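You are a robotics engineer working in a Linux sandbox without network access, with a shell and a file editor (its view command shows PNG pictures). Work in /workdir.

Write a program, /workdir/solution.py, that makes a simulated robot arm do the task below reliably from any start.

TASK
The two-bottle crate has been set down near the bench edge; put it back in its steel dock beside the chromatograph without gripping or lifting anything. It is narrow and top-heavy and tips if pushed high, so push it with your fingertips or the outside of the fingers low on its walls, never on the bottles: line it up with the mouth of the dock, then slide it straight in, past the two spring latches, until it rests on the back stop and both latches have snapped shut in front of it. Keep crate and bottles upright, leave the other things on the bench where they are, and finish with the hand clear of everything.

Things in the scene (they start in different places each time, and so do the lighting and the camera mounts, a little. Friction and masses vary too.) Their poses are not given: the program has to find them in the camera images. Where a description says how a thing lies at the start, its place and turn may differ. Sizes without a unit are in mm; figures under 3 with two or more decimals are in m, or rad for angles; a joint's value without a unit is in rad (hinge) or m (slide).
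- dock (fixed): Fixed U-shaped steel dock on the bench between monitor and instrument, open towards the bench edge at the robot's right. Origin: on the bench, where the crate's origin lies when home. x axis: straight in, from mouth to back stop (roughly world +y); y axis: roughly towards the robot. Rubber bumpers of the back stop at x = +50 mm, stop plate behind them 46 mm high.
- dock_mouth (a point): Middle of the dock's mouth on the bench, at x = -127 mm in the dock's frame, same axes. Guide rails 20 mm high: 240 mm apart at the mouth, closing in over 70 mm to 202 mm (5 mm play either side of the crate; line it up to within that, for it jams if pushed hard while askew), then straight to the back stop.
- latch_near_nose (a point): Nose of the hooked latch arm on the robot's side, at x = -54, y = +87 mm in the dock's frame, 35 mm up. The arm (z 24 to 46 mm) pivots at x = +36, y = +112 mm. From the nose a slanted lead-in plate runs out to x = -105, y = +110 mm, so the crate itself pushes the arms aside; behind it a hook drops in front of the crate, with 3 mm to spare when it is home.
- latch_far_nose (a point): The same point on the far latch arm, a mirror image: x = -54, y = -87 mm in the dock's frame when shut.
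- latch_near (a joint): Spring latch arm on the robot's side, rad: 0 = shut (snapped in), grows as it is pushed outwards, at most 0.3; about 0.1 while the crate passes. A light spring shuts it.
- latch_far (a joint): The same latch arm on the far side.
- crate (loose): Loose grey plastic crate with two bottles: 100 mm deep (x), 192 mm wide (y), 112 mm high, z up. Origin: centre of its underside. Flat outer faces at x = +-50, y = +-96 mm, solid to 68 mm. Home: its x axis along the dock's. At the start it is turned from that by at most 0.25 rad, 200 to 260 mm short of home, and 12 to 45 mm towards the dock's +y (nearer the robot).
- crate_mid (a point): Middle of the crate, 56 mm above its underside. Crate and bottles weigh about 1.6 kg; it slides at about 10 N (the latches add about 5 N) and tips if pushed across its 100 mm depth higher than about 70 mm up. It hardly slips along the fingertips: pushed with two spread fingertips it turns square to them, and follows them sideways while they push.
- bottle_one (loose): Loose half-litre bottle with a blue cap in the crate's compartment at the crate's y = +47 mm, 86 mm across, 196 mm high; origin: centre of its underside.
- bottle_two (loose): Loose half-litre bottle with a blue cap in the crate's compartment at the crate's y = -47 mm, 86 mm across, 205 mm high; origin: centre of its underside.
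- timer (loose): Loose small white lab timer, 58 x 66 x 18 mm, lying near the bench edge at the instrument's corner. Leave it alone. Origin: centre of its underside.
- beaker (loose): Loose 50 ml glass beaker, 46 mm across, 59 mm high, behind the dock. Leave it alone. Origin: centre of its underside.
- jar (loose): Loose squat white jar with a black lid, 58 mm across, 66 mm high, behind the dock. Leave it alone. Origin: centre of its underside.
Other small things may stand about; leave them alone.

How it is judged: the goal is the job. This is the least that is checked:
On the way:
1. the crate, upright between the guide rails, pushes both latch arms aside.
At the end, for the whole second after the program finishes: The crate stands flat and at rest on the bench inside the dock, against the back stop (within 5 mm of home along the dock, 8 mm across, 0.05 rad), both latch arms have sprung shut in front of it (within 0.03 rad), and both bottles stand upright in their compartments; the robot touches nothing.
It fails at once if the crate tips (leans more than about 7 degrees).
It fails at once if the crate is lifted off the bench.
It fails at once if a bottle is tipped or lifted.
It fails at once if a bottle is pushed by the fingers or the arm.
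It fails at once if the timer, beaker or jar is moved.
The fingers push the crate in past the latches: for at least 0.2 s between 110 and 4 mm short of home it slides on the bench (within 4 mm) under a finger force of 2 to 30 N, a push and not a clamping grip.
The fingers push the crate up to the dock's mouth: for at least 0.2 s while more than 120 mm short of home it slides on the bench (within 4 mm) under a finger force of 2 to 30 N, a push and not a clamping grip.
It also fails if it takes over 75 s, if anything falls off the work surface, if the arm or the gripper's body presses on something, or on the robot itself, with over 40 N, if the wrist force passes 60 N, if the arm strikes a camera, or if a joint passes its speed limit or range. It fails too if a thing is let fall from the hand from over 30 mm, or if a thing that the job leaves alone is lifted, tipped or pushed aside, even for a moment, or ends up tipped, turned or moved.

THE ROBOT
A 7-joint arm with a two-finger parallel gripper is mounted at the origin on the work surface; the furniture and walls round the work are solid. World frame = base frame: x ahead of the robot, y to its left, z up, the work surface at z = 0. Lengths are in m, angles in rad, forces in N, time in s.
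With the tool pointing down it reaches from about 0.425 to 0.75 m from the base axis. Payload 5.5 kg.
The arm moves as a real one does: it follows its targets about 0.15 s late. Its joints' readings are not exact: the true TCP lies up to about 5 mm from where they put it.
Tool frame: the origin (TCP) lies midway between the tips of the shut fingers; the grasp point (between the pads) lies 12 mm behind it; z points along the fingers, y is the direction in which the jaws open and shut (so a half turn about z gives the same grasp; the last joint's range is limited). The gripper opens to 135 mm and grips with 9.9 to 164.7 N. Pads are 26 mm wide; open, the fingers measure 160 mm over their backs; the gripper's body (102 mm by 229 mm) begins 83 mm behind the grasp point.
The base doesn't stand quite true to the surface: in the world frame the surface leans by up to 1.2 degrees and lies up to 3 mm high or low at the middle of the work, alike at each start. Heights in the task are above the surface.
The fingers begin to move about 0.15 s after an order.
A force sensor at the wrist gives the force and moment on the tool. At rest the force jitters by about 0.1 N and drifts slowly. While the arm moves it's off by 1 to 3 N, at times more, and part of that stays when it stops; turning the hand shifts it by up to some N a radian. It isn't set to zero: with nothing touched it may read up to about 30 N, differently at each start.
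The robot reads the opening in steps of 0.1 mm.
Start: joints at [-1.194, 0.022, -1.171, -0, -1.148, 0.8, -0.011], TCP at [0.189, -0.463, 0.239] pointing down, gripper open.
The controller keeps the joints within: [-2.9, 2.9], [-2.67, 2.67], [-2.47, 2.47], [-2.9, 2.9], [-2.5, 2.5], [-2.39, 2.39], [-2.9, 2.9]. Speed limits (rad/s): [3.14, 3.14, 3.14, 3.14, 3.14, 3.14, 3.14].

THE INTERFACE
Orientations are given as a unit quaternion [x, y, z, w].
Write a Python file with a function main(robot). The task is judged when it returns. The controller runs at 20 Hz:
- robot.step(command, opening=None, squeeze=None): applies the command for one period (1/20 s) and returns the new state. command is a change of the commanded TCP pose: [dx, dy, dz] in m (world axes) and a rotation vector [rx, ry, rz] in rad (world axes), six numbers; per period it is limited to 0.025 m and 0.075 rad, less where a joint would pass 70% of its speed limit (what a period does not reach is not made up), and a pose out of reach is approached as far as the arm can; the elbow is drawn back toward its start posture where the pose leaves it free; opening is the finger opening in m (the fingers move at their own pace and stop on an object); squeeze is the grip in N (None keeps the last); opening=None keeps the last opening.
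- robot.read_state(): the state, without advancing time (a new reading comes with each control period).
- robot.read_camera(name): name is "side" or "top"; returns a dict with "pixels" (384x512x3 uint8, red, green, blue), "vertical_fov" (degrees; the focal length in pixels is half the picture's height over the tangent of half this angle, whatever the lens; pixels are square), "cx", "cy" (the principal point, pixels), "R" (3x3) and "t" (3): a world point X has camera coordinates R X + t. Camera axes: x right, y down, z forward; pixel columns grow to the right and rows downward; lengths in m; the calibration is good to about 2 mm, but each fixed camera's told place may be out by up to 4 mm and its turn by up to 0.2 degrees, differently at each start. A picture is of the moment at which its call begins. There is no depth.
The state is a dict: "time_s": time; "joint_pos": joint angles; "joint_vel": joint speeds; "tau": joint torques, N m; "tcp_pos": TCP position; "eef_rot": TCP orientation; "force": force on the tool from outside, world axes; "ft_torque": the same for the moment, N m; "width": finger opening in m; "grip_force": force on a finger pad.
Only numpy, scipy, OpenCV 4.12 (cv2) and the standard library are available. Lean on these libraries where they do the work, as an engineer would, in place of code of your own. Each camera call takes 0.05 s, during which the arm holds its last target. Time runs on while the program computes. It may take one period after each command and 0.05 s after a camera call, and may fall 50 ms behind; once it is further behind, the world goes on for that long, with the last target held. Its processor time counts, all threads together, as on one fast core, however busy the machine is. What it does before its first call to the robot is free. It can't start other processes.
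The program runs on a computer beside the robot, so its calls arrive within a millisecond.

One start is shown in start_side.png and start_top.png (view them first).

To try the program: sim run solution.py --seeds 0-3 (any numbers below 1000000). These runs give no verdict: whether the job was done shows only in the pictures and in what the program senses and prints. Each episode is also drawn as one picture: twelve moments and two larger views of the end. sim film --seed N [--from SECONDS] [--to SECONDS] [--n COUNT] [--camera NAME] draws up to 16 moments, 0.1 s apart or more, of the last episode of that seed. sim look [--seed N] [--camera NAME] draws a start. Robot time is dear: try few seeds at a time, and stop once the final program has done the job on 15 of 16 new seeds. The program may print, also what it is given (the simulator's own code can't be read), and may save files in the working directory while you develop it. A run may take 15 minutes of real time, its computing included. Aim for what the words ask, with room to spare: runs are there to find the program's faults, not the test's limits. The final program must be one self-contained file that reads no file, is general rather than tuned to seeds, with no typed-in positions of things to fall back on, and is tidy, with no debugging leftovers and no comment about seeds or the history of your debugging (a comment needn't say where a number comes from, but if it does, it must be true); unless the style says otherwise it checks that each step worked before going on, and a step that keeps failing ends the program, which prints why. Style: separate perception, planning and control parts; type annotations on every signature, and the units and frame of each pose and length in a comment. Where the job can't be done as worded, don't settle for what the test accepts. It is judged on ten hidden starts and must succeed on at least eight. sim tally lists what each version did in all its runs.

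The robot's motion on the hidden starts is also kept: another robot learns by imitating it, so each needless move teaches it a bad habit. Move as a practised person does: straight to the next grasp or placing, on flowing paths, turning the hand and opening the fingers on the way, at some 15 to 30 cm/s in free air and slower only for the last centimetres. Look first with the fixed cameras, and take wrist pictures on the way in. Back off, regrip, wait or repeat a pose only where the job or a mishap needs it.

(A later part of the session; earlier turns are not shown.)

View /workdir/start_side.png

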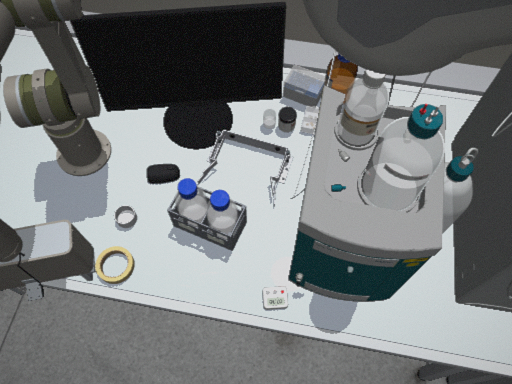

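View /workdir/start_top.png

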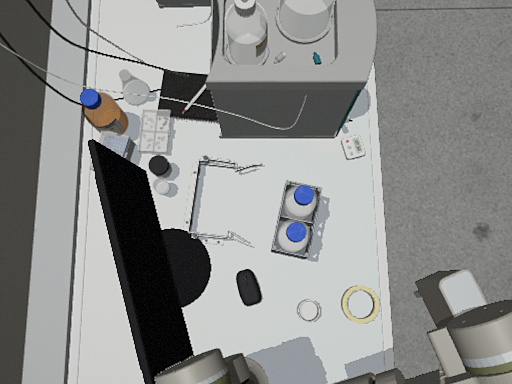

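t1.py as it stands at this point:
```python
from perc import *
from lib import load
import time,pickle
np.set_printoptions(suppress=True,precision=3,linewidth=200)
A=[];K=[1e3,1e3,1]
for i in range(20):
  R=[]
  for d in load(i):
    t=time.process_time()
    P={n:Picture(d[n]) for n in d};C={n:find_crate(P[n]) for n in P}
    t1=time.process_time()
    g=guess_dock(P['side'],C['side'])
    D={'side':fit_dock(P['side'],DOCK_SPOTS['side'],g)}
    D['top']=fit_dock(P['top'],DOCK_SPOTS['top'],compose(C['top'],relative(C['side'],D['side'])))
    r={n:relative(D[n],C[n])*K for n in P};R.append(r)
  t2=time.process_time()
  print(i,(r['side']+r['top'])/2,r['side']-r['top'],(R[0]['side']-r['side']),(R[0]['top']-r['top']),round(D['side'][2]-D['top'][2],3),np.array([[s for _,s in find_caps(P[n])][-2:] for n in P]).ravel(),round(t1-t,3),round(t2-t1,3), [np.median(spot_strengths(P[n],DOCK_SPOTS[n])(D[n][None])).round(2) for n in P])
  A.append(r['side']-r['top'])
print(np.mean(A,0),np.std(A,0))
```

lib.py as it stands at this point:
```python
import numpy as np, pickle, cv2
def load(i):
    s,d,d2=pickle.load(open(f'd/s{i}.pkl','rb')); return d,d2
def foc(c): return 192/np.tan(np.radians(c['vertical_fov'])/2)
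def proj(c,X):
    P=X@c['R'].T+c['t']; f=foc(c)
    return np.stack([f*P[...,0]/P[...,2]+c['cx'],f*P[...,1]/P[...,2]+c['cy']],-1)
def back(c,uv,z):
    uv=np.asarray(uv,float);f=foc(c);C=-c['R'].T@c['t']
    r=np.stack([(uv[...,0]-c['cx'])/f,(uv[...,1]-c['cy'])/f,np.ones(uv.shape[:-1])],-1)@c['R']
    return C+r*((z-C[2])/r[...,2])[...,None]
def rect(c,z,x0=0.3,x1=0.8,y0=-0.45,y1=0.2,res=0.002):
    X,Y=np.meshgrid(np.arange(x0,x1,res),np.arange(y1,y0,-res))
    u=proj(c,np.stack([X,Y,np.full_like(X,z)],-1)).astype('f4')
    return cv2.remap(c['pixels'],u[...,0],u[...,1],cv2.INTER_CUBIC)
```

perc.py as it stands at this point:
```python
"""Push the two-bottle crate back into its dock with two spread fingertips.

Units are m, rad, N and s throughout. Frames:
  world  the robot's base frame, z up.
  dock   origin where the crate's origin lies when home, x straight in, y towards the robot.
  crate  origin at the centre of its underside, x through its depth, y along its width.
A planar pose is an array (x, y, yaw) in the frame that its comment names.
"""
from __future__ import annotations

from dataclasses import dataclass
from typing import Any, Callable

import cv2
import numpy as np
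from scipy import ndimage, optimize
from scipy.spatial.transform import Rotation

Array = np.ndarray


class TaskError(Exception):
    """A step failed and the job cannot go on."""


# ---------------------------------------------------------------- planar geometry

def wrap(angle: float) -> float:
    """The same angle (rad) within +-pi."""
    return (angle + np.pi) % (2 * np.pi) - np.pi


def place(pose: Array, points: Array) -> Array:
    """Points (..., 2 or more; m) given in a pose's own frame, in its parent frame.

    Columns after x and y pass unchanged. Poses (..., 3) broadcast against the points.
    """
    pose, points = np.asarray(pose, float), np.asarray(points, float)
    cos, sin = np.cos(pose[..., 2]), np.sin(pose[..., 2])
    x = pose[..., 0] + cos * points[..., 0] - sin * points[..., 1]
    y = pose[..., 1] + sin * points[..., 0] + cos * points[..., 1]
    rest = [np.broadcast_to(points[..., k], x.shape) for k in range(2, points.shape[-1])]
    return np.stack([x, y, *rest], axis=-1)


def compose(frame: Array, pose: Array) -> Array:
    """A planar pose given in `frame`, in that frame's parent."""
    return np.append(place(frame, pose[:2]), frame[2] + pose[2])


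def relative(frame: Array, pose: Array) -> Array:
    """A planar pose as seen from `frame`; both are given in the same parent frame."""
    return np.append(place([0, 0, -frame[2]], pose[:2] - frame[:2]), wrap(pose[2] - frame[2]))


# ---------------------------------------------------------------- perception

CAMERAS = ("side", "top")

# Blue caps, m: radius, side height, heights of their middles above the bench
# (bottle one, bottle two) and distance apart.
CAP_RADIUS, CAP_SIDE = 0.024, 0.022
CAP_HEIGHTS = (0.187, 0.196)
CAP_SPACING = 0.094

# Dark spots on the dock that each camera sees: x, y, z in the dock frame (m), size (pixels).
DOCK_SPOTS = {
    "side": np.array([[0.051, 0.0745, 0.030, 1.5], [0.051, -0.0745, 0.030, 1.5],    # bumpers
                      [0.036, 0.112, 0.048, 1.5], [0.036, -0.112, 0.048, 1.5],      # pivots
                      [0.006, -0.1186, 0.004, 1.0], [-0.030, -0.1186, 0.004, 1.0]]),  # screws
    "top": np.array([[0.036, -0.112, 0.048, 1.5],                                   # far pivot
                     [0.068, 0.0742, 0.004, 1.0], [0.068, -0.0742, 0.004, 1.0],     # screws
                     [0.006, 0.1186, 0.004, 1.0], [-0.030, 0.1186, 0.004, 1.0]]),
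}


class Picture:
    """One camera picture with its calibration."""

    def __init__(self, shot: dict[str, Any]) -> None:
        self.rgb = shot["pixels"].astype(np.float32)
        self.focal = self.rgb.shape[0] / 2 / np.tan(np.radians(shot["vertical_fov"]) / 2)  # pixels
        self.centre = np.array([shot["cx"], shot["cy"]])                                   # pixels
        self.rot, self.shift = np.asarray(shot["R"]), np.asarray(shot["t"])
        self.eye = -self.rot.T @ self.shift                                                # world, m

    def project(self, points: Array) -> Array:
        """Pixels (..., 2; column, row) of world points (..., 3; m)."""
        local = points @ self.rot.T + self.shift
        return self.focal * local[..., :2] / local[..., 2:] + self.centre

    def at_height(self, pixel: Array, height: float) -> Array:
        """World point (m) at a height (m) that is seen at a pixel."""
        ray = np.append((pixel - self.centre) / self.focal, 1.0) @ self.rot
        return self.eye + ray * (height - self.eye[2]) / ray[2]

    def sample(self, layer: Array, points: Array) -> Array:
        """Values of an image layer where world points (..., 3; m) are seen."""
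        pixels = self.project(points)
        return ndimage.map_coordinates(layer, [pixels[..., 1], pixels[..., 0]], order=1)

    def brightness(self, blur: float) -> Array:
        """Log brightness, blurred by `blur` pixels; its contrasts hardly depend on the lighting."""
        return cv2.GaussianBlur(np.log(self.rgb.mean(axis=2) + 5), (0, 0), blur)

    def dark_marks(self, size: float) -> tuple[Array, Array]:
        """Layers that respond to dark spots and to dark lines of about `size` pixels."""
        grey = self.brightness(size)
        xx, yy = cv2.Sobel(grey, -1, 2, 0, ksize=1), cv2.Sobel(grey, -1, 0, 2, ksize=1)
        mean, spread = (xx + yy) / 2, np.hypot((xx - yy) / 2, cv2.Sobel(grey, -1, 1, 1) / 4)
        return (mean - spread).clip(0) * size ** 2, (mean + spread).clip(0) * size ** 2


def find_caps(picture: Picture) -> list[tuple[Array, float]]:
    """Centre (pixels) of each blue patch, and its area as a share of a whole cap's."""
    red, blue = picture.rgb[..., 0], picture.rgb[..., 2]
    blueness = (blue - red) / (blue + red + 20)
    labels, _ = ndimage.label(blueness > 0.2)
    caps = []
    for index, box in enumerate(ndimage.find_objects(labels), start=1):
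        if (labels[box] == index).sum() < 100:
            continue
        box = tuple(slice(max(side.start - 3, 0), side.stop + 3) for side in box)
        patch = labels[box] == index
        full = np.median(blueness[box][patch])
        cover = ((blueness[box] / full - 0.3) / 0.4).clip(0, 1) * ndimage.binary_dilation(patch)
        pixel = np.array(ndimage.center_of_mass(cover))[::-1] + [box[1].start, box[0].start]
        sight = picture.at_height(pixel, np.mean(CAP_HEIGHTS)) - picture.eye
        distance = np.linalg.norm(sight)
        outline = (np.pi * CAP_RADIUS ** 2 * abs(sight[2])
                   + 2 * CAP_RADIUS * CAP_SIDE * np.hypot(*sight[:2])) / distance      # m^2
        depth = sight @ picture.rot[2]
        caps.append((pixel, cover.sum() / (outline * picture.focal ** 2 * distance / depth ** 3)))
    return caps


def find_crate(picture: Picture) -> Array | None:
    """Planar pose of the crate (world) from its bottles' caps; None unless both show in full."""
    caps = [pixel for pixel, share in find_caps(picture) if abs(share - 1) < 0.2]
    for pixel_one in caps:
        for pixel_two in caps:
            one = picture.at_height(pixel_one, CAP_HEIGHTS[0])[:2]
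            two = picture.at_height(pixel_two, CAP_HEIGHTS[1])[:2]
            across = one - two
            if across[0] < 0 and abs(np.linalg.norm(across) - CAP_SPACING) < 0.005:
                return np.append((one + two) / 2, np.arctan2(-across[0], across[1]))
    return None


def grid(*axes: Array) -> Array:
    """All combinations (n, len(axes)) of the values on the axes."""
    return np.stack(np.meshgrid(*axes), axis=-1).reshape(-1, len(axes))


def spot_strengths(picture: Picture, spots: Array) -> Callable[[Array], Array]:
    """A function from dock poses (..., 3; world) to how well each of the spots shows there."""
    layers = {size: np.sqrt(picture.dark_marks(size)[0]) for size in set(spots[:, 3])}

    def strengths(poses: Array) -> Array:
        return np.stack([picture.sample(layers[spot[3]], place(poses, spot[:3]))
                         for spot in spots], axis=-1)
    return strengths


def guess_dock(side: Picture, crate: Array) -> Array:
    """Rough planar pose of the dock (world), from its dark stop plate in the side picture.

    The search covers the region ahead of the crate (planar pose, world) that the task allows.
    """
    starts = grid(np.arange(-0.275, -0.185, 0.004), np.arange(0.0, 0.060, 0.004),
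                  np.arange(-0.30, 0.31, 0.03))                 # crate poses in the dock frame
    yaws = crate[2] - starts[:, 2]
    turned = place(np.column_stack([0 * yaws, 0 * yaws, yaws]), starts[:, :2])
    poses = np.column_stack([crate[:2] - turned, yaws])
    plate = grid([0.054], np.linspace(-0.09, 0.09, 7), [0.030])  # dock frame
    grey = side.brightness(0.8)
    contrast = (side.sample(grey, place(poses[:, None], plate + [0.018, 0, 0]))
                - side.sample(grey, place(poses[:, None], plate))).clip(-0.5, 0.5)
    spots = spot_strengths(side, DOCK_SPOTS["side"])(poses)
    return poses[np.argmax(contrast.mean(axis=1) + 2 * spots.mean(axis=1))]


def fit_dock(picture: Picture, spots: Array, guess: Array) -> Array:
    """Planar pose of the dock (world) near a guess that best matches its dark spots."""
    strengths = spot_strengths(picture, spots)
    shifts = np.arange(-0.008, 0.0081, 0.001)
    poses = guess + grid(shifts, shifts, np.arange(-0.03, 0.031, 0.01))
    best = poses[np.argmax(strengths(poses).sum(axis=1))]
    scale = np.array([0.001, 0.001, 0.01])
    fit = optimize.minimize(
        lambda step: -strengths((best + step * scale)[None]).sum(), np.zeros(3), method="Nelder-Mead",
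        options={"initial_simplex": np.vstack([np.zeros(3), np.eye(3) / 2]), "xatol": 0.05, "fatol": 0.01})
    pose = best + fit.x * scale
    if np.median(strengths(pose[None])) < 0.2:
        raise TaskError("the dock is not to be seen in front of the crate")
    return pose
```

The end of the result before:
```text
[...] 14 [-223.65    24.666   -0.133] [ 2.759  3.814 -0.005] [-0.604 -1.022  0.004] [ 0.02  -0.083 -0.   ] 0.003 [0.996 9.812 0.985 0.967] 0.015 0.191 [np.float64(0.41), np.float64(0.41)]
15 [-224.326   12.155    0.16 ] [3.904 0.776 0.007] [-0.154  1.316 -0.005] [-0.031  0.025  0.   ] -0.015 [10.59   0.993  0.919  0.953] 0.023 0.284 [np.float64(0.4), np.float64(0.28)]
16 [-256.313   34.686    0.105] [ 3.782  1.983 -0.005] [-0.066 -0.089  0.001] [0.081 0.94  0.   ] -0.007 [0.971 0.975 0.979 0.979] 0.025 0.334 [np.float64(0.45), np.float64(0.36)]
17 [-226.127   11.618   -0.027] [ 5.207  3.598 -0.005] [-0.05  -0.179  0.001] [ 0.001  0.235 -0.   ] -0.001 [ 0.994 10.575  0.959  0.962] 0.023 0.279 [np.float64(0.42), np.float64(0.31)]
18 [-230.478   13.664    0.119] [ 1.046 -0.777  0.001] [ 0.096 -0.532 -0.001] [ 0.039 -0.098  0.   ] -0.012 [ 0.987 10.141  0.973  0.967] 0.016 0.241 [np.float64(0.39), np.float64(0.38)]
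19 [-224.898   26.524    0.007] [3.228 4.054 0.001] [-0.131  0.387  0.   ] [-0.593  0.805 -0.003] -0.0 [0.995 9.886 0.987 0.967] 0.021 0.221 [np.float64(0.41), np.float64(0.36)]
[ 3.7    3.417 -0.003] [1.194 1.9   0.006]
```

```bash
cd /workdir; python3 - <<'E'
s=open('perc.py').read()
s=s.replace('''    red, blue = picture.rgb[..., 0], picture.rgb[..., 2]
    blueness = (blue - red) / (blue + red + 20)
    labels, _ = ndimage.label(blueness > 0.2)''','''    rest, blue = np.maximum(picture.rgb[..., 0], picture.rgb[..., 1]), picture.rgb[..., 2]
    blueness = (blue - rest) / (blue + rest + 20)
    labels, _ = ndimage.label(blueness > 0.15)''')
s=s.replace('''        """Values of an image layer where world points (..., 3; m) are seen."""
        pixels = self.project(points)
        return ndimage.map_coordinates(layer, [pixels[..., 1], pixels[..., 0]], order=1)''','''        """Values of an image layer, slightly smoothed, where world points (..., 3; m) are seen."""
        pixels = self.project(points)
        return ndimage.map_coordinates(layer, [pixels[..., 1], pixels[..., 0]], order=2, prefilter=False)''')
s=s.replace("np.arange(-0.275, -0.185, 0.004), np.arange(0.0, 0.060, 0.004),\n                  np.arange(-0.30, 0.31, 0.03))","np.arange(-0.270, -0.185, 0.005), np.arange(0.002, 0.060, 0.005),\n                  np.arange(-0.28, 0.285, 0.02))")
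s=s.replace("np.linspace(-0.09, 0.09, 7)","np.linspace(-0.09, 0.09, 5)")
open('perc.py','w').write(s)
E
OMP_NUM_THREADS=1 python3 t1.py | cut -c1-220
cat > ex2_tail.py <<'E'
import pickle
def ori(psi,t):
    z=np.array([np.sin(t)*np.cos(psi),np.sin(t)*np.sin(psi),-np.cos(t)]);y=np.array([np.sin(psi),-np.cos(psi),0])
    return Rotation.from_matrix(np.c_[np.cross(y,z),y,z])
def main(robot):
    np.set_printoptions(suppress=True,precision=3,linewidth=200)
    Ro=Rotation
    s=robot.read_state();p=s['tcp_pos'].copy();r=Ro.from_quat(s['eef_rot']);log=[];pics=[]
    P={n:Picture(robot.read_camera(n)) for n in CAMERAS};C={n:find_crate(P[n]) for n in P}
    c0=(C['side']+C['top'])/2
    def go(pose,z,T,o=.12,lin=False):
        nonlocal p,r
        Pn=np.r_[place(compose(c0,np.array(pose)),[-.061,0]),z];R=ori(c0[2]+pose[2],.54)
        p0,r0=p,r;n=int(T*20);dv=(R*r0.inv()).as_rotvec()
        for k in range(1,n+5):
            u=min(k/n,1);u=u if lin else u*u*(3-2*u);pn=p0+(Pn-p0)*u;rn=Ro.from_rotvec(dv*u)*r0
            s=robot.step(np.r_[pn-p,(rn*r.inv()).as_rotvec()],opening=o);p,r=pn,rn;log.append((p,r.as_quat(),s))
            if lin and k%2==0: print('   ',round(s['time_s'],2),place([0,0,-c0[2]],s['force']-f0),(place([0,0,-c0[2]],s['tcp_pos']-np.r_[c0[:2],0])+[.061,0,0])*1e3)
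        sh={n:robot.read_camera(n) for n in CAMERAS};pics.append((s,sh))
        print(np.array(pose)*[1e3,1e3,1],end=' ')
        for n in sh:
            c=find_crate(Picture(sh[n]));print(n,None if c is None else relative(C[n],c)*[1e3,1e3,1],np.array([a for _,a in find_caps(Picture(sh[n]))]),end=' ')
        print(s['joint_pos']);return s
    go([-.05,0,0],.06,2)
    f0=go([-.015,0,0],.04,.6)['force']
    go([.008,0,0],.04,.8,lin=True)
    go([.018,-.010,0],.04,.5,lin=True)
    go([.026,-.024,0],.04,.5,lin=True)
    go([.030,-.039,0],.04,.5,lin=True)
    go([.050,-.029,-.08],.04,.7,lin=True)
    pickle.dump((log,pics),open('ex2.pkl','wb'))
E
cat perc.py ex2_tail.py > ex2.py; sim run ex2.py --seeds 5
```

```text
0 [-238.023   21.578   -0.133] [ 2.186  1.911 -0.   ] [ 0.409  0.459 -0.003] [-0.016 -0.043  0.   ] -0.003 [1.007 1.019 0.994 0.977] 0.034 0.258 [np.float64(0.35), np.float64(0.33)]
1 [-218.37    29.361    0.226] [ 4.279  2.206 -0.002] [-0.171 -0.151  0.001] [0.016 0.031 0.   ] -0.006 [1.    1.011 1.011 0.992] 0.018 0.195 [np.float64(0.35), np.float64(0.28)]
2 [-241.589   32.463   -0.174] [ 3.867  4.456 -0.006] [-0.034 -0.032  0.001] [0.001 0.047 0.   ] 0.007 [0.996 1.019 0.995 0.987] 0.019 0.192 [np.float64(0.28), np.float64(0.29)]
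3 [-245.071   38.673   -0.096] [ 5.104  4.573 -0.005] [ 0.119  0.139 -0.001] [-0.018  0.017 -0.   ] -0.003 [0.988 1.011 0.997 0.997] 0.016 0.187 [np.float64(0.36), np.float64(0.33)]
4 [-229.193   22.049   -0.14 ] [ 4.288  4.076 -0.006] [-0.087 -0.071 -0.001] [ 0.005 -0.046 -0.   ] 0.002 [0.887 0.93  0.992 0.971] 0.015 0.198 [np.float64(0.27), np.float64(0.31)]
5 [-256.133   43.601   -0.127] [ 2.372  4.743 -0.001] [-0.085 -0.044  0.   ] [-0.004 -0.018  0.   ] 0.0 [1.002 1.011 1.004 0.992] 0.027 0.213 [np.float64(0.31), np.float64(0.33)]
6 [-217.927   14.121    0.174] [ 2.836  2.6   -0.001] [ 0.128  0.217 -0.   ] [0.012 0.044 0.   ] -0.01 [1.011 1.015 0.975 0.967] 0.025 0.208 [np.float64(0.41), np.float64(0.31)]
7 [-210.595   25.833   -0.112] [ 4.836  3.093 -0.006] [-0.185 -0.074  0.   ] [ 0.077 -0.073  0.001] 0.002 [1.007 0.999 0.985 0.979] 0.018 0.19 [np.float64(0.3), np.float64(0.34)]
8 [-251.511   26.42    -0.117] [ 4.712  5.205 -0.006] [ 0.006 -0.034  0.   ] [ 0.024 -0.068  0.001] -0.001 [0.913 0.963 1.002 0.991] 0.03 0.283 [np.float64(0.27), np.float64(0.35)]
9 [-256.188   23.776   -0.22 ] [ 3.554  1.481 -0.003] [ 0.123  0.168 -0.001] [-0.056 -0.02  -0.   ] 0.003 [0.94  0.962 0.989 0.98 ] 0.027 0.275 [np.float64(0.3), np.float64(0.33)]
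10 [-252.703   27.672   -0.239] [4.541 4.593 0.015] [-0.093 -0.023 -0.002] [0.05  0.011 0.   ] -0.003 [0.953 0.94  0.999 0.969] 0.025 0.271 [np.float64(0.26), np.float64(0.27)]
11 [-200.641   29.51     0.007] [ 2.63   4.473 -0.004] [ 0.009  0.044 -0.   ] [0.044 0.094 0.   ] -0.001 [1.001 1.008 0.993 0.98 ] 0.028 0.274 [np.float64(0.31), np.float64(0.35)]
12 [-217.987   25.969    0.099] [ 3.374  1.165 -0.006] [ 0.009  0.086 -0.001] [ 0.023 -0.05   0.   ] -0.002 [1.007 1.007 0.988 0.998] 0.029 0.266 [np.float64(0.41), np.float64(0.3)]
13 [-203.511   42.843    0.155] [ 3.065  2.814 -0.007] [-0.016  0.037 -0.001] [ 0.006  0.091 -0.   ] -0.002 [1.041 1.036 0.975 0.961] 0.027 0.228 [np.float64(0.32), np.float64(0.31)]
14 [-224.058   24.219   -0.133] [2.368 1.785 0.003] [-0.163 -0.192  0.001] [-0.044  0.014  0.   ] -0.006 [1.002 1.013 0.993 0.977] 0.015 0.215 [np.float64(0.38), np.float64(0.35)]
15 [-224.659   11.81     0.161] [ 3.521  3.416 -0.002] [0.047 0.111 0.   ] [-0.014 -0.065 -0.   ] -0.006 [1.001 1.012 0.93  0.964] 0.019 0.226 [np.float64(0.36), np.float64(0.27)]
16 [-256.345   36.076    0.101] [ 3.86   1.116 -0.005] [ 0.045  0.046 -0.   ] [-0.018 -0.021  0.   ] -0.008 [0.986 0.989 0.984 0.986] 0.023 0.229 [np.float64(0.43), np.float64(0.33)]
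17 [-226.455   12.192   -0.028] [ 4.348  3.174 -0.008] [ 0.037 -0.157  0.001] [ 0.043  0.028 -0.   ] 0.001 [1.011 1.013 0.966 0.967] 0.019 0.201 [np.float64(0.38), np.float64(0.3)]
18 [-230.149   13.345    0.12 ] [ 1.146  0.183 -0.005] [-0.05  -0.248 -0.   ] [-0.045  0.08  -0.001] -0.006 [0.995 1.001 0.981 0.98 ] 0.028 0.27 [np.float64(0.37), np.float64(0.34)]
19 [-225.159   26.916    0.007] [ 3.315  3.395 -0.   ] [-0.02   0.103  0.   ] [-0.007  0.05  -0.   ] -0.001 [1.007 1.009 0.997 0.98 ] 0.022 0.262 [np.float64(0.39), np.float64(0.31)]
[ 3.51   3.023 -0.003] [1.009 1.403 0.005]
seed 5: ran (9.1 s)
  peaks (forces smoothed over 0.04 s; joint_speed as a share of its limit): {'wrist_N': 7.23, 'joint_speed': 0.19}
  printed:
    [-50.   0.   0.] side [ 0.015 -0.197 -0.001] [0.511 0.989 1.012] top [-0.009  0.007 -0.   ] [1.002 1.004 0.992] [-1.124  0.742 -0.806  0.375 -0.892  1.099  0.797]
    [-15.   0.   0.] side [ 0.004 -0.163 -0.   ] [0.51  0.989 1.014] top [ 0.001 -0.005 -0.   ] [1.002 1.004 0.992] [-1.093  0.681 -0.927  0.379 -0.919  1.005  0.805]
        3.4 [-0.76   0.623 -0.356] [-15.256  -0.106  40.562]
        3.5 [-0.377  0.388 -0.615] [-13.523   0.057  40.444]
        3.6 [ 0.276  0.741 -0.451] [-10.723  -0.033  40.501]
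        3.7 [ 0.582  0.003 -0.381] [-7.598 -0.335 40.642]
        3.8 [-0.235 -0.003 -0.527] [-4.78  -0.266 40.601]
        3.9 [-2.845 -0.005  0.115] [-2.596 -0.524 40.5  ]
        4.0 [-4.053 -0.534  0.156] [-0.308 -0.622 40.496]
        4.1 [-3.957  0.295 -0.456] [ 2.977 -0.397 40.488]
        4.2 [-3.135  0.174 -1.057] [ 6.018 -0.266 40.49 ]
        4.3 [-3.498  0.332 -0.961] [ 7.293 -0.232 40.473]
    [8. 0. 0.] side [10.029  0.303  0.012] [0.506 0.994 1.022] top [10.25   0.378  0.009] [1.003 1.007 0.994] [-1.072  0.636 -0.987  0.385 -0.944  0.959  0.819]
        4.5 [-4.07   1.243 -0.978] [ 7.697 -0.295 40.466]
        4.6 [-3.782  2.543 -1.612] [ 8.973 -0.912 40.465]
        4.7 [-2.655  2.265 -2.125] [11.381 -2.846 40.72 ]
        4.8 [-2.766  2.806 -2.555] [13.719 -4.764 40.852]
        4.9 [-2.308  2.884 -2.316] [15.889 -6.521 40.92 ]
        5.0 [-2.204  2.516 -2.253] [17.919 -8.164 41.017]
        5.1 [-1.953  2.4   -1.693] [18.754 -8.873 41.051]
    [ 18. -10.   0.] side [21.484 -7.056  0.012] [0.509 0.989 1.014] top [21.539 -6.853  0.008] [1.001 0.995 0.991] [-1.052  0.635 -0.988  0.392 -0.945  0.953  0.838]
        5.3 [-3.872  3.05  -1.2  ] [18.932 -9.061 41.013]
        5.4 [-1.978  3.435 -1.389] [ 20.092 -10.305  41.48 ]
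        5.5 [-2.794  3.148  0.14 ] [ 21.034 -14.201  41.778]
        5.6 [-2.811  2.5    0.018] [ 22.02  -17.686  41.279]
        5.7 [-3.18   2.84   0.431] [ 23.156 -20.949  40.711]
        5.8 [-2.981  2.726  0.785] [ 24.343 -23.898  40.315]
        5.9 [-2.873  3.05   0.787] [ 24.887 -25.09   40.134]
    [ 26. -24.   0.] side [ 27.452 -11.943   0.01 ] [0.514 0.99  1.021] top [ 27.541 -11.597   0.008] [1.002 0.992 0.984] [-1.031  0.652 -0.966  0.4   -0.935  0.952  0.861]
        6.1 [-2.212  1.778 -0.239] [ 24.821 -25.764  39.962]
        6.2 [-3.474  3.739 -1.123] [ 25.448 -26.757  40.028]
        6.3 [-2.747  3.454 -1.032] [ 26.698 -29.55   40.32 ]
        6.4 [-2.736  3.007 -0.715] [ 27.726 -32.39   40.465]
        6.5 [-3.006  2.341 -0.579] [ 28.551 -35.214  40.498]
        6.6 [-2.532  2.696 -0.508] [ 29.344 -37.869  40.52 ]
        6.7 [-2.537  2.899 -0.143] [ 29.763 -38.915  40.524]
    [ 30. -39.   0.] side [ 32.228 -16.025   0.011] [0.512 0.993 1.011] top [ 32.259 -15.758   0.013] [1.003 1.005 0.992] [-1.012  0.678 -0.933  0.408 -0.92   0.97   0.882]
        6.9 [-2.938  2.589 -0.914] [ 29.74  -39.142  40.518]
        7.0 [-3.72   0.138  2.604] [ 31.966 -38.171  40.084]
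        7.1 [-5.547 -0.154  4.098] [ 35.079 -37.729  39.882]
        7.2 [-4.395 -0.337  3.239] [ 38.816 -36.38   39.878]
        7.3 [-3.878 -2.239  2.162] [ 41.99  -34.287  39.849]
        7.4 [-3.919 -3.084  0.206] [ 44.513 -31.36   39.915]
        7.5 [-2.522 -2.872 -1.164] [ 46.898 -28.267  40.026]
        7.6 [-2.383 -1.077 -1.966] [ 49.073 -25.698  40.249]
        7.7 [-2.517 -1.368 -1.709] [ 49.848 -24.656  40.451]
    [ 50.   -29.    -0.08] side [53.726 -7.538 -0.067] [0.512 0.991 1.014] top [53.921 -7.261 -0.067] [1.002 0.993 0.987] [-1.025  0.57  -1.077  0.425 -0.96   0.872  0.929]
seed 5 drawn, picture: /workdir/pics/film_22_5.png
1 run
```

```bash
cd /workdir; cat > t2.py <<'E'
from perc import *
from lib import load
import pickle
np.set_printoptions(suppress=True,precision=3,linewidth=200)
T=[];F=[]
for i in range(20):
    d=load(i)[0]
    P={n:Picture(d[n]) for n in d};C={n:find_crate(P[n]) for n in P}
    D={'side':fit_dock(P['side'],DOCK_SPOTS['side'],guess_dock(P['side'],C['side']))}
    D['top']=fit_dock(P['top'],DOCK_SPOTS['top'],compose(C['top'],relative(C['side'],D['side'])))
    X,Y=np.meshgrid(np.arange(.03,-.055,-.003),np.arange(.08,-.081,-.003),indexing='ij');G=np.stack([X,Y,0*X],-1)
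    g={n:P[n].sample(P[n].brightness(.7),place(D[n],G)) for n in P}
    df=g['top']-g['side'];df=abs(df-np.median(df));op=ndimage.minimum_filter(df,3)
    F.append(cv2.resize((np.hstack([df,op])*1500).clip(0,255).astype('u1'),None,fx=3,fy=3))
    row=[];o=[]
    for n in P:
        p=P[n];r=p.rgb;red=cv2.GaussianBlur((r[...,0]-np.maximum(r[...,1],r[...,2]))/(r.mean(2)+20),(0,0),.7)
        pts=grid(np.arange(.55,.75,.001),np.arange(-.42,-.22,.001),[.018]);v=p.sample(red,pts);q=pts[v.argmax()];o+=[q[:2],round(float(v.max()),2)]
        X,Y=np.meshgrid(np.arange(-.075,.045,.0007),np.arange(.04,-.08,-.0007));W=np.stack([X,Y,0*X],-1)+q;u=p.project(W).astype('f4')
        row.append(cv2.remap(d[n]['pixels'],u[...,0],u[...,1],cv2.INTER_CUBIC))
    T.append(np.hstack(row));print(i,op.max().round(3),(op>.05).sum(),o,D['side'])
cv2.imwrite('a.png',np.vstack([np.hstack(T[k:k+4]) for k in range(0,20,4)])[...,::-1])
cv2.imwrite('b.png',np.vstack([np.hstack(F[k:k+4]) for k in range(0,20,4)]))
E
python3 t2.py
```

View /workdir/a.png

View /workdir/b.png

```text
0 0.006 0 [array([ 0.65 , -0.317]), 0.63, array([ 0.655, -0.318]), 0.56] [0.521 0.069 1.595]
1 0.024 0 [array([ 0.679, -0.333]), 0.71, array([ 0.674, -0.325]), 0.58] [ 0.534 -0.091  1.473]
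2 0.062 2 [array([ 0.657, -0.309]), 0.62, array([ 0.656, -0.311]), 0.56] [ 0.536 -0.031  1.443]
3 0.021 0 [array([ 0.702, -0.342]), 0.65, array([ 0.7  , -0.341]), 0.54] [ 0.542 -0.086  1.477]
4 0.042 0 [array([ 0.64 , -0.312]), 0.58, array([ 0.635, -0.308]), 0.55] [0.521 0.057 1.476]
5 0.064 1 [array([ 0.703, -0.351]), 0.72, array([ 0.701, -0.349]), 0.53] [ 0.519 -0.074  1.433]
6 0.036 0 [array([ 0.705, -0.348]), 0.7, array([ 0.703, -0.351]), 0.43] [ 0.553 -0.006  1.516]
7 0.005 0 [array([ 0.65 , -0.326]), 0.64, array([ 0.653, -0.325]), 0.59] [0.528 0.032 1.671]
8 0.014 0 [array([ 0.714, -0.359]), 0.59, array([ 0.712, -0.353]), 0.57] [ 0.547 -0.103  1.53 ]
9 0.006 0 [array([ 0.665, -0.301]), 0.54, array([ 0.671, -0.302]), 0.5] [0.52  0.095 1.699]
10 0.047 0 [array([ 0.707, -0.355]), 0.6, array([ 0.707, -0.357]), 0.43] [ 0.526 -0.03   1.431]
11 0.069 6 [array([ 0.747, -0.353]), 0.54, array([ 0.737, -0.353]), 0.51] [ 0.545 -0.008  1.46 ]
12 0.004 0 [array([ 0.667, -0.359]), 0.69, array([ 0.668, -0.356]), 0.51] [ 0.537 -0.063  1.652]
13 0.05 0 [array([ 0.684, -0.324]), 0.66, array([ 0.689, -0.324]), 0.49] [0.518 0.042 1.419]
14 0.019 0 [array([ 0.646, -0.346]), 0.73, array([ 0.645, -0.338]), 0.58] [0.542 0.015 1.553]
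15 0.016 0 [array([ 0.708, -0.347]), 0.77, array([ 0.708, -0.344]), 0.45] [ 0.54  -0.066  1.464]
16 0.005 0 [array([ 0.716, -0.349]), 0.71, array([ 0.712, -0.348]), 0.56] [ 0.546 -0.073  1.673]
17 0.22 71 [array([ 0.668, -0.334]), 0.76, array([ 0.666, -0.326]), 0.48] [0.528 0.107 1.631]
18 0.004 0 [array([ 0.691, -0.366]), 0.7, array([ 0.691, -0.363]), 0.56] [ 0.556 -0.034  1.591]
19 0.008 0 [array([ 0.693, -0.359]), 0.71, array([ 0.691, -0.351]), 0.56] [ 0.537 -0.031  1.572]
```

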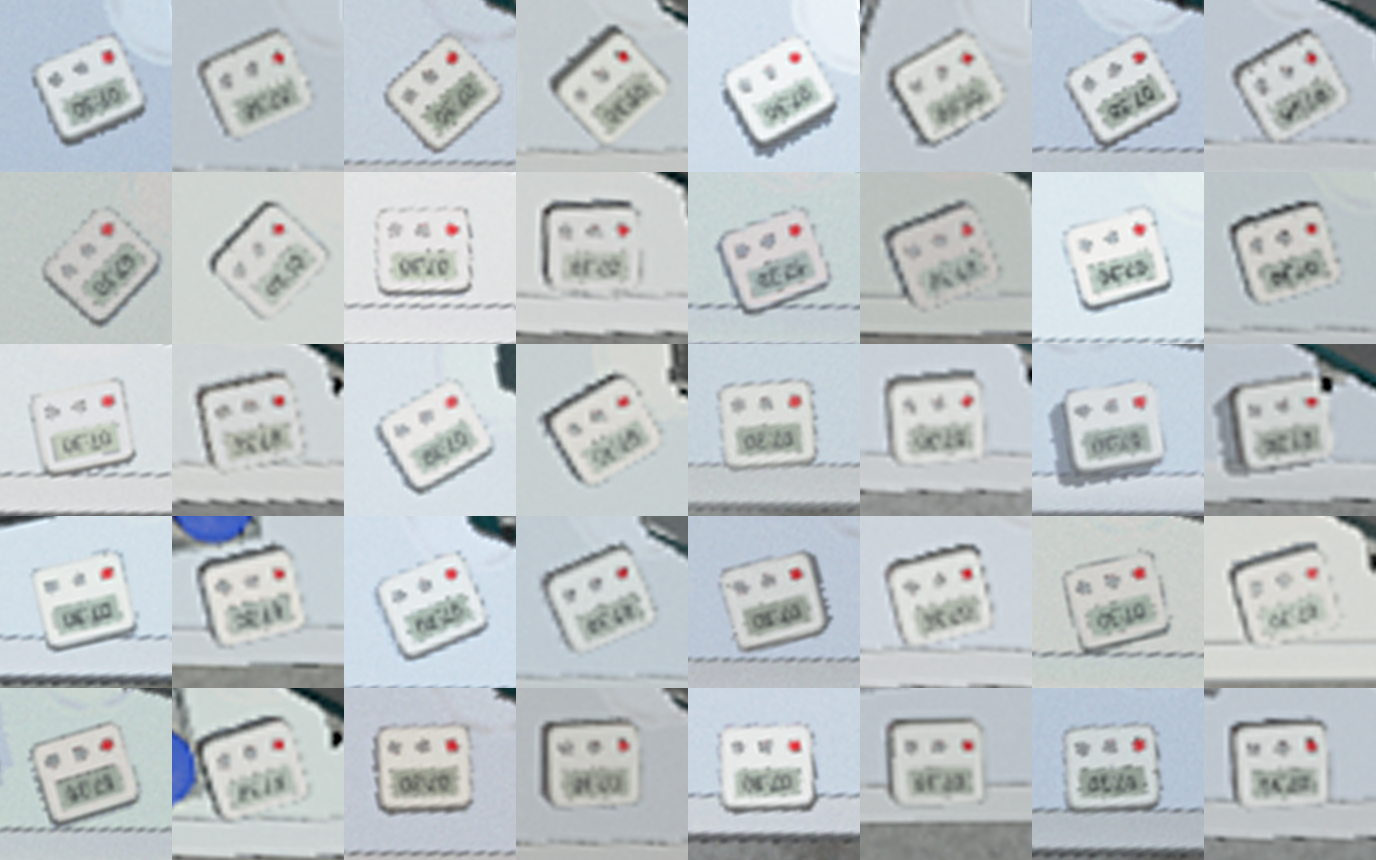

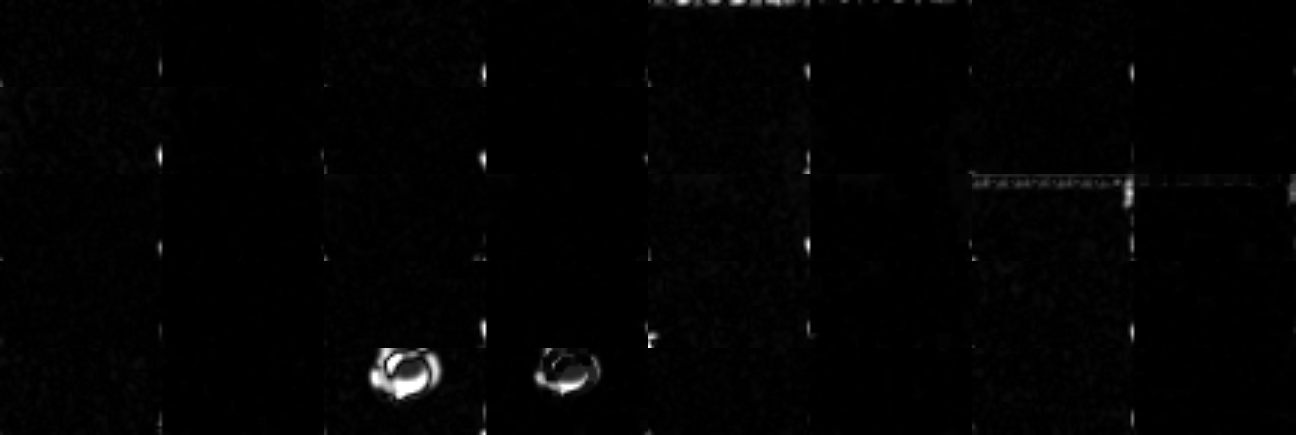

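```bash
cd /workdir; cat > kin.py <<'E'
import numpy as np,pickle
from scipy.spatial.transform import Rotation as Ro
from scipy.optimize import least_squares
AX='zyyzyyz'
def fk(q,v,sg,all=False):
    R=np.eye(3);p=np.zeros(3);pts=[]
    for i in range(7):
        p=p+R@v[i];pts.append(p);a=np.zeros(3);a['xyz'.index(AX[i])]=sg[i]*q[i];R=R@Ro.from_rotvec(a).as_matrix()
    p=p+R@v[7];pts.append(p)
    return (pts,R) if all else (p,R)
if __name__=='__main__':
    import itertools
    np.set_printoptions(suppress=True,precision=4,linewidth=200)
    S=[s for f in('ex1','ex2') for _,_,s in pickle.load(open(f+'.pkl','rb'))[0]][::3]
    best=[]
    for sg in itertools.product([1,-1],repeat=7):
        D=Ro.from_matrix([fk(s['joint_pos'],np.zeros((8,3)),sg)[1].T@Ro.from_quat(s['eef_rot']).as_matrix() for s in S[::6]])
        best.append(((D*D[0].inv()).magnitude().max(),sg,D[0].as_rotvec()))
    best.sort(key=lambda b:b[0]);print(best[:3]);sg=best[0][1]
    def un(x):
        v=np.zeros((8,3));v[1]=[0,x[0],x[1]];v[2]=[x[2],0,x[3]];v[3]=[x[4],x[5],0];v[4]=[x[6],x[7],x[8]];v[5]=[x[9],0,x[10]];v[6]=[x[11],x[12],0];v[7]=[0,0,x[13]];return v
    r=least_squares(lambda x:np.r_[np.concatenate([fk(s['joint_pos'],un(x),sg)[0]-s['tcp_pos'] for s in S]),x*1e-4],np.zeros(14))
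    print(un(r.x),abs(r.fun).max());pickle.dump((un(r.x),sg,best[0][2]),open('kin.pkl','wb'))
E
python3 kin.py
```

```text
[(np.float64(5.442812419896641e-16), (1, 1, -1, 1, -1, 1, 1), array([-0.,  0., -0.])), (np.float64(0.5639867184350258), (1, 1, 1, -1, -1, -1, -1), array([ 0.0001, -2.3397, -0.0113])), (np.float64(0.620984512874074), (1, 1, 1, 1, -1, -1, -1), array([-0.0001, -2.3397, -0.0114]))]
[[ 0.      0.      0.    ]
 [ 0.      0.0106  0.2785]
 [ 0.      0.      0.3138]
 [-0.      0.0106  0.    ]
 [ 0.     -0.0077  0.4247]
 [ 0.      0.      0.1367]
 [ 0.     -0.0077  0.    ]
 [ 0.      0.      0.415 ]] 4.2468000468195734e-05
```

```bash
cd /workdir; python3 - <<'E'
s=open('perc.py').read()
s=s.replace("from dataclasses import dataclass\nfrom typing import Any, Callable","import math\nfrom collections import deque\nfrom itertools import product\nfrom typing import Any, Callable, NamedTuple")
s=s.replace("from scipy import ndimage, optimize","from scipy import interpolate, ndimage, optimize")
s=s.replace("# ---------------------------------------------------------------- perception\n",'''def grid(*axes: Any) -> Array:
    """All combinations (n, len(axes)) of the values on the axes."""
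    return np.stack(np.meshgrid(*axes), axis=-1).reshape(-1, len(axes))


def polyline(corners: Any, count: int) -> Array:
    """Points along the straight pieces between corners, `count` to a piece."""
    return np.concatenate([np.linspace(a, b, count) for a, b in zip(corners[:-1], corners[1:])])


# ---------------------------------------------------------------- perception
''')
s=s.replace('''def grid(*axes: Array) -> Array:
    """All combinations (n, len(axes)) of the values on the axes."""
    return np.stack(np.meshgrid(*axes), axis=-1).reshape(-1, len(axes))


''','')
a=s.index("def find_crate");b=s.index("def spot_strengths")
s=s[:a]+'''class Sighting(NamedTuple):
    pose: Array    # planar pose of the crate, world
    shares: Array  # area of each cap, as a share of a whole cap's


def find_crate(picture: Picture) -> Sighting | None:
    """The crate, found by its bottles' caps; None unless both are in view."""
    caps = [cap for cap in find_caps(picture) if abs(cap[1] - 1) < 0.25]
    for (pixel_one, share_one), (pixel_two, share_two) in product(caps, caps):
        one = picture.at_height(pixel_one, CAP_HEIGHTS[0])[:2]
        two = picture.at_height(pixel_two, CAP_HEIGHTS[1])[:2]
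        across = one - two  # along the crate's y axis, which points towards the robot
        if across[0] < 0 and abs(np.linalg.norm(across) - CAP_SPACING) < 0.008:
            return Sighting(np.append((one + two) / 2, np.arctan2(-across[0], across[1])),
                            np.array([share_one, share_two]))
    return None


'''+s[b:]
s+='''

def find_timer(picture: Picture, crate: Array) -> Array:
    """Points (n, 2; world, m) round the timer; none if it is not beside the crate's far wall.

    The red button gives its place, the dark display and the two grey buttons give its turn.
    """
    rgb = picture.rgb
    redness = (rgb[..., 0] - np.maximum(rgb[..., 1], rgb[..., 2])) / (rgb.mean(axis=2) + 20)
    region = place(crate, grid(np.arange(-0.15, 0.20, 0.002), np.arange(-0.25, -0.05, 0.002), [0.018]))
    red = picture.sample(redness, region)
    if red.max() < 0.25:
        return np.empty((0, 2))
    poses = grid(*region[np.argmax(red), :2, None], np.arange(0, 2 * np.pi, 0.04))
    # In the timer's plane, m, measured from the red button; x runs along the row of buttons.
    dark = np.vstack([grid([-0.038, -0.020, -0.002], [-0.020, -0.030], [0.018]),
                      grid([-0.040, -0.020], [0.0], [0.018])])
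    pale = grid([-0.030, -0.010], [0.008, -0.008], [0.018])
    edge = [[0.013, 0.014], [-0.053, 0.014], [-0.053, -0.044], [0.013, -0.044], [0.013, 0.014]]
    grey = picture.brightness(0.7)
    contrast = (picture.sample(grey, place(poses[:, None], pale)).min(axis=1)
                - np.median(picture.sample(grey, place(poses[:, None], dark)), axis=1))
    return place(poses[np.argmax(contrast)], polyline(edge, 8))


def dock_is_blocked(pictures: dict[str, Picture], docks: dict[str, Array]) -> bool:
    """Whether something stands in the dock, given its planar pose (world) in each picture.

    The bare bench, shadows and all, looks alike from both cameras; a standing thing does not.
    """
    cell = 0.003  # m
    x, y = np.meshgrid(np.arange(-0.045, 0.031, cell), np.arange(-0.069, 0.070, cell))
    floor = np.stack([x, y, 0 * x], axis=-1)  # dock frame
    side, top = (pictures[name].sample(pictures[name].brightness(0.7), place(docks[name], floor))
                 for name in CAMERAS)
    unlike = ndimage.binary_erosion(abs(side - top - np.median(side - top)) > 0.05, np.ones((3, 3)))
    return bool(unlike.sum() * cell ** 2 > 0.017 ** 2)


class Scene:
    """What the fixed cameras tell of the dock, the crate and the timer.

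    Each camera measures the crate against the dock as that same camera sees it, so that
    errors in the cameras' calibration all but cancel.
    """

    def __init__(self, pictures: dict[str, Picture]) -> None:
        self.first = {name: find_crate(pictures[name]) for name in CAMERAS}
        if any(sighting is None for sighting in self.first.values()):
            raise TaskError("the crate's two bottles are not to be seen")
        crates = {name: self.first[name].pose for name in CAMERAS}  # world
        side = fit_dock(pictures["side"], DOCK_SPOTS["side"], guess_dock(pictures["side"], crates["side"]))
        top = fit_dock(pictures["top"], DOCK_SPOTS["top"],
                       compose(crates["top"], relative(crates["side"], side)))
        self.docks = {"side": side, "top": top}                     # planar poses, world
        if dock_is_blocked(pictures, self.docks):
            raise TaskError("something stands inside the dock, and the crate would have to push it away")
        self.dock = (side + top) / 2                                # planar pose, world
        seen = {name: relative(self.docks[name], crates[name]) for name in CAMERAS}
        self.crate = (seen["side"] + seen["top"]) / 2               # planar pose at the start, dock frame
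        self.bias = {name: seen[name] - self.crate for name in CAMERAS}
        timer = find_timer(pictures["side"], crates["side"])
        self.timer = place(relative(side, np.zeros(3)), timer) - self.bias["side"][:2]  # dock frame, m

    def locate_crate(self, name: str, picture: Picture) -> Array | None:
        """Planar pose of the crate (dock frame) in a new picture; None if the arm hides a cap."""
        sighting = find_crate(picture)
        if sighting is None or (sighting.shares < 0.93 * self.first[name].shares).any():
            return None
        return relative(self.docks[name], sighting.pose) - self.bias[name]


# ---------------------------------------------------------------- planning

CRATE_HALF = np.array([0.050, 0.096])  # half depth and half width, m
# The slanted parts of the two guide rails, dock frame, m.
RAILS = np.vstack([polyline([[-0.127, 0.120 * side], [-0.057, 0.101 * side]], 15) for side in (1, -1)])
MOUTH_X = -0.177      # crate's x (dock frame, m) when its front wall reaches the mouth
LINED_UP_X = -0.140   # crate's x (dock frame, m) by which it has to be lined up
RAIL_GAP, TIMER_GAP = 0.006, 0.010  # room to leave while lining up, m

# The crate follows the two fingertips as if fixed to them within these limits.
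PLANNED_SLANT, MAX_SLANT = 0.55, 0.65  # angle between its travel and its x axis, rad
MAX_CURVATURE = 5.0                    # rad/m
SETTLING = 0.012                       # travel over which a last small error dies away, m


class Route(NamedTuple):
    """How to steer the crate into line; values of the crate's x in the dock frame, m."""
    straight_until: float  # up to here it goes straight ahead, to get past the timer
    square_at: float       # here it is to be square to the dock


def steer(crate: Array, route: Route, max_slant: float) -> Array:
    """Change of the crate's planar pose (dock frame) per metre pushed, to stay on a route."""
    x, y, yaw = crate
    wanted = 0.0 if x < route.straight_until else math.atan2(-y, max(MOUTH_X - x, SETTLING))
    course = yaw + min(max(wanted - yaw, -max_slant), max_slant)
    curvature = -yaw * math.cos(course) / max(route.square_at - x, SETTLING)
    return np.array([math.cos(course), math.sin(course), min(max(curvature, -MAX_CURVATURE), MAX_CURVATURE)])


def gaps(crates: Array, points: Array) -> Array:
    """Distance (m) of the crate at each planar pose (n, 3) from the nearest point (m, 2; same frame)."""
    local = place(crates[:, None] * [0, 0, -1], points - crates[:, None, :2])
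    outside = abs(local) - CRATE_HALF
    distance = np.linalg.norm(outside.clip(0), axis=-1) + outside.max(axis=-1).clip(None, 0)
    return distance.min(axis=1, initial=np.inf)


def room_to_spare(crates: Array, points: Array, gap: float) -> float:
    """Room (m) beyond `gap` that a run of crate poses leaves to points; at least 0 if it only draws away."""
    distance = gaps(crates, points)
    return float(distance.min() - min(gap, distance[0]))


def plan_route(crate: Array, timer: Array) -> tuple[Route, float]:
    """The most direct safe route from a planar pose (dock frame), else the best one.

    Also returns its room to spare (m), which is negative if it is not safe.
    """
    tried = []
    for straight, square_at in product((-0.05, 0.015, 0.03, 0.045), (MOUTH_X, -0.160, -0.145)):
        route, poses = Route(crate[0] + straight, square_at), [crate]
        while poses[-1][0] < LINED_UP_X:
            poses.append(poses[-1] + 0.002 * steer(poses[-1], route, PLANNED_SLANT))
        askew = abs(poses[-1][1]) + CRATE_HALF[0] * abs(poses[-1][2])  # at the front wall, m
        spare = min(room_to_spare(np.array(poses), RAILS, RAIL_GAP),
                    room_to_spare(np.array(poses), timer, TIMER_GAP), 0.005 - askew)
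        if spare >= 0:
            return route, spare
        tried.append((route, spare))
    return max(tried, key=lambda entry: entry[1])


def side_push_direction(crate: Array) -> Array:
    """Unit step of the planar pose (dock frame) in a push on the near wall: never towards the dock."""
    course = min(crate[2], 0.0) - np.pi / 2
    return np.array([math.cos(course), math.sin(course), 0.0])


def plan_side_push(crate: Array, timer: Array) -> float:
    """How far (m) the crate (planar pose, dock frame) must first be pushed on its near wall.

    Zero if steering from behind will do; else as nearly into line as the timer allows.
    """
    best = (plan_route(crate, timer)[1], 0.0)
    if best[0] >= 0:
        return 0.0
    for distance in np.arange(crate[1] - 0.006, 0.008, -0.005):
        sweep = crate + np.linspace(0, distance, 8)[:, None] * side_push_direction(crate)
        spare = min(plan_route(sweep[-1], timer)[1], room_to_spare(sweep, timer, 1.5 * TIMER_GAP))
        if spare >= 0:
            return float(distance)
        best = max(best, (spare, float(distance)))
    return best[1]
'''
open('part1.py','w').write(s)
E
cat > t3.py <<'E'
from part1 import *
from lib import load
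import time
np.set_printoptions(suppress=True,precision=3,linewidth=200)
T=[]
for i in range(20):
    d=load(i)[0];t=time.process_time()
    try: sc=Scene({n:Picture(d[n]) for n in d})
    except TaskError as e: print(i,e);continue
    t1=time.process_time();sp=plan_side_push(sc.crate,sc.timer);t2=time.process_time()
    print(i,sc.crate,round(sp,3),plan_route(sc.crate,sc.timer),gaps(sc.crate[None],sc.timer),round(t1-t,2),round(t2-t1,2))
    p=Picture(d['side']);im=cv2.resize(d['side']['pixels'],None,fx=3,fy=3,interpolation=cv2.INTER_CUBIC)
    if len(sc.timer):
        W=place(sc.docks['side'],sc.timer+sc.bias['side'][:2]);u=(p.project(np.c_[W,0*W[:,0]+.018])+.5)*3-.5
        for q in u: cv2.circle(im,tuple(q.round().astype(int)),1,(255,0,0),-1)
        c=u.mean(0).astype(int);T.append(im[c[1]-80:c[1]+80,c[0]-80:c[0]+80])
while len(T)%5:T.append(T[0]*0)
cv2.imwrite('a.png',np.vstack([np.hstack(T[k:k+5]) for k in range(0,len(T),5)])[...,::-1])
rng=np.random.default_rng(0);S=rng.uniform([-.26,.012,-.25],[-.2,.045,.25],(400,3));e=np.empty((0,2))
sp=np.array([plan_side_push(c,e) for c in S]);print((sp>0).mean(), np.mean([plan_route(c+d*side_push_direction(c),e)[1]<0 for c,d in zip(S,sp)]))
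print(np.percentile([plan_route(c,e)[1] for c in S],[1,2,5,10,15,20]))
E
OMP_NUM_THREADS=1 python3 t3.py
```

View /workdir/a.png

```text
0 [-0.238  0.022 -0.134] 0.0 (Route(straight_until=np.float64(-0.28782716718487383), square_at=-0.177), np.float64(0.004939283603649741)) [0.09] 0.46 0.0
1 [-0.218  0.029  0.227] 0.0 (Route(straight_until=np.float64(-0.26844742889344436), square_at=-0.177), np.float64(0.0046105219439785865)) [0.049] 0.43 0.0
2 [-0.242  0.032 -0.173] 0.0 (Route(straight_until=np.float64(-0.2916054449520491), square_at=-0.177), np.float64(0.0049215722514896875)) [0.048] 0.37 0.0
3 [-0.245  0.039 -0.096] 0.0 (Route(straight_until=np.float64(-0.29502056404535826), square_at=-0.177), np.float64(0.0049223464656054745)) [0.077] 0.3 0.0
4 [-0.229  0.022 -0.14 ] 0.0 (Route(straight_until=np.float64(-0.27923413098861094), square_at=-0.177), np.float64(0.004928329603088793)) [0.097] 0.28 0.0
5 [-0.256  0.044 -0.127] 0.0 (Route(straight_until=np.float64(-0.30617732082734755), square_at=-0.177), np.float64(0.004922580058583947)) [inf] 0.28 0.0
6 [-0.218  0.014  0.174] 0.0 (Route(straight_until=np.float64(-0.2678569195199692), square_at=-0.177), np.float64(0.004922534779964856)) [0.097] 0.33 0.0
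7 [-0.211  0.026 -0.112] 0.0 (Route(straight_until=np.float64(-0.26064951368545336), square_at=-0.177), np.float64(0.0048569753780853195)) [0.088] 0.24 0.0
8 [-0.251  0.026 -0.116] 0.0 (Route(straight_until=np.float64(-0.30149601030071477), square_at=-0.177), np.float64(0.004941776763848873)) [0.056] 0.23 0.0
9 [-0.256  0.024 -0.22 ] 0.0 (Route(straight_until=np.float64(-0.3061546136740667), square_at=-0.177), np.float64(0.004942202727344716)) [0.081] 0.28 0.0
10 [-0.253  0.028 -0.24 ] 0.0 (Route(straight_until=np.float64(-0.3027250833176241), square_at=-0.177), np.float64(0.004932137518583214)) [inf] 0.28 0.0
11 [-0.201  0.03   0.007] 0.0 (Route(straight_until=np.float64(-0.25061483507076643), square_at=-0.177), 0.0015389267338400967) [inf] 0.3 0.0
12 [-0.218  0.026  0.099] 0.0 (Route(straight_until=np.float64(-0.267971372929142), square_at=-0.177), np.float64(0.004839922495550468)) [0.04] 0.28 0.0
13 [-0.204  0.043  0.154] 0.037 (Route(straight_until=np.float64(-0.2535155646797623), square_at=-0.177), -0.009196006818858371) [inf] 0.29 0.01
14 [-0.224  0.024 -0.133] 0.0 (Route(straight_until=np.float64(-0.27416170931542433), square_at=-0.177), np.float64(0.0049147973657253105)) [0.07] 0.29 0.0
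15 [-0.225  0.012  0.161] 0.0 (Route(straight_until=np.float64(-0.2746427177406621), square_at=-0.177), np.float64(0.004942647923312808)) [0.054] 0.26 0.0
16 [-0.256  0.036  0.101] 0.0 (Route(straight_until=np.float64(-0.30633221218566453), square_at=-0.177), np.float64(0.00493053733461358)) [0.024] 0.2 0.0
17 something stands inside the dock, and the crate would have to push it away
18 [-0.23   0.013  0.12 ] 0.0 (Route(straight_until=np.float64(-0.28019617379416206), square_at=-0.177), np.float64(0.004951479592796918)) [0.049] 0.21 0.0
19 [-0.225  0.027  0.007] 0.0 (Route(straight_until=np.float64(-0.2751719714022646), square_at=-0.177), np.float64(0.0049249529901146324)) [0.057] 0.2 0.0
0.0825 0.0
[-0.007 -0.005 -0.002  0.001  0.005  0.005]
```

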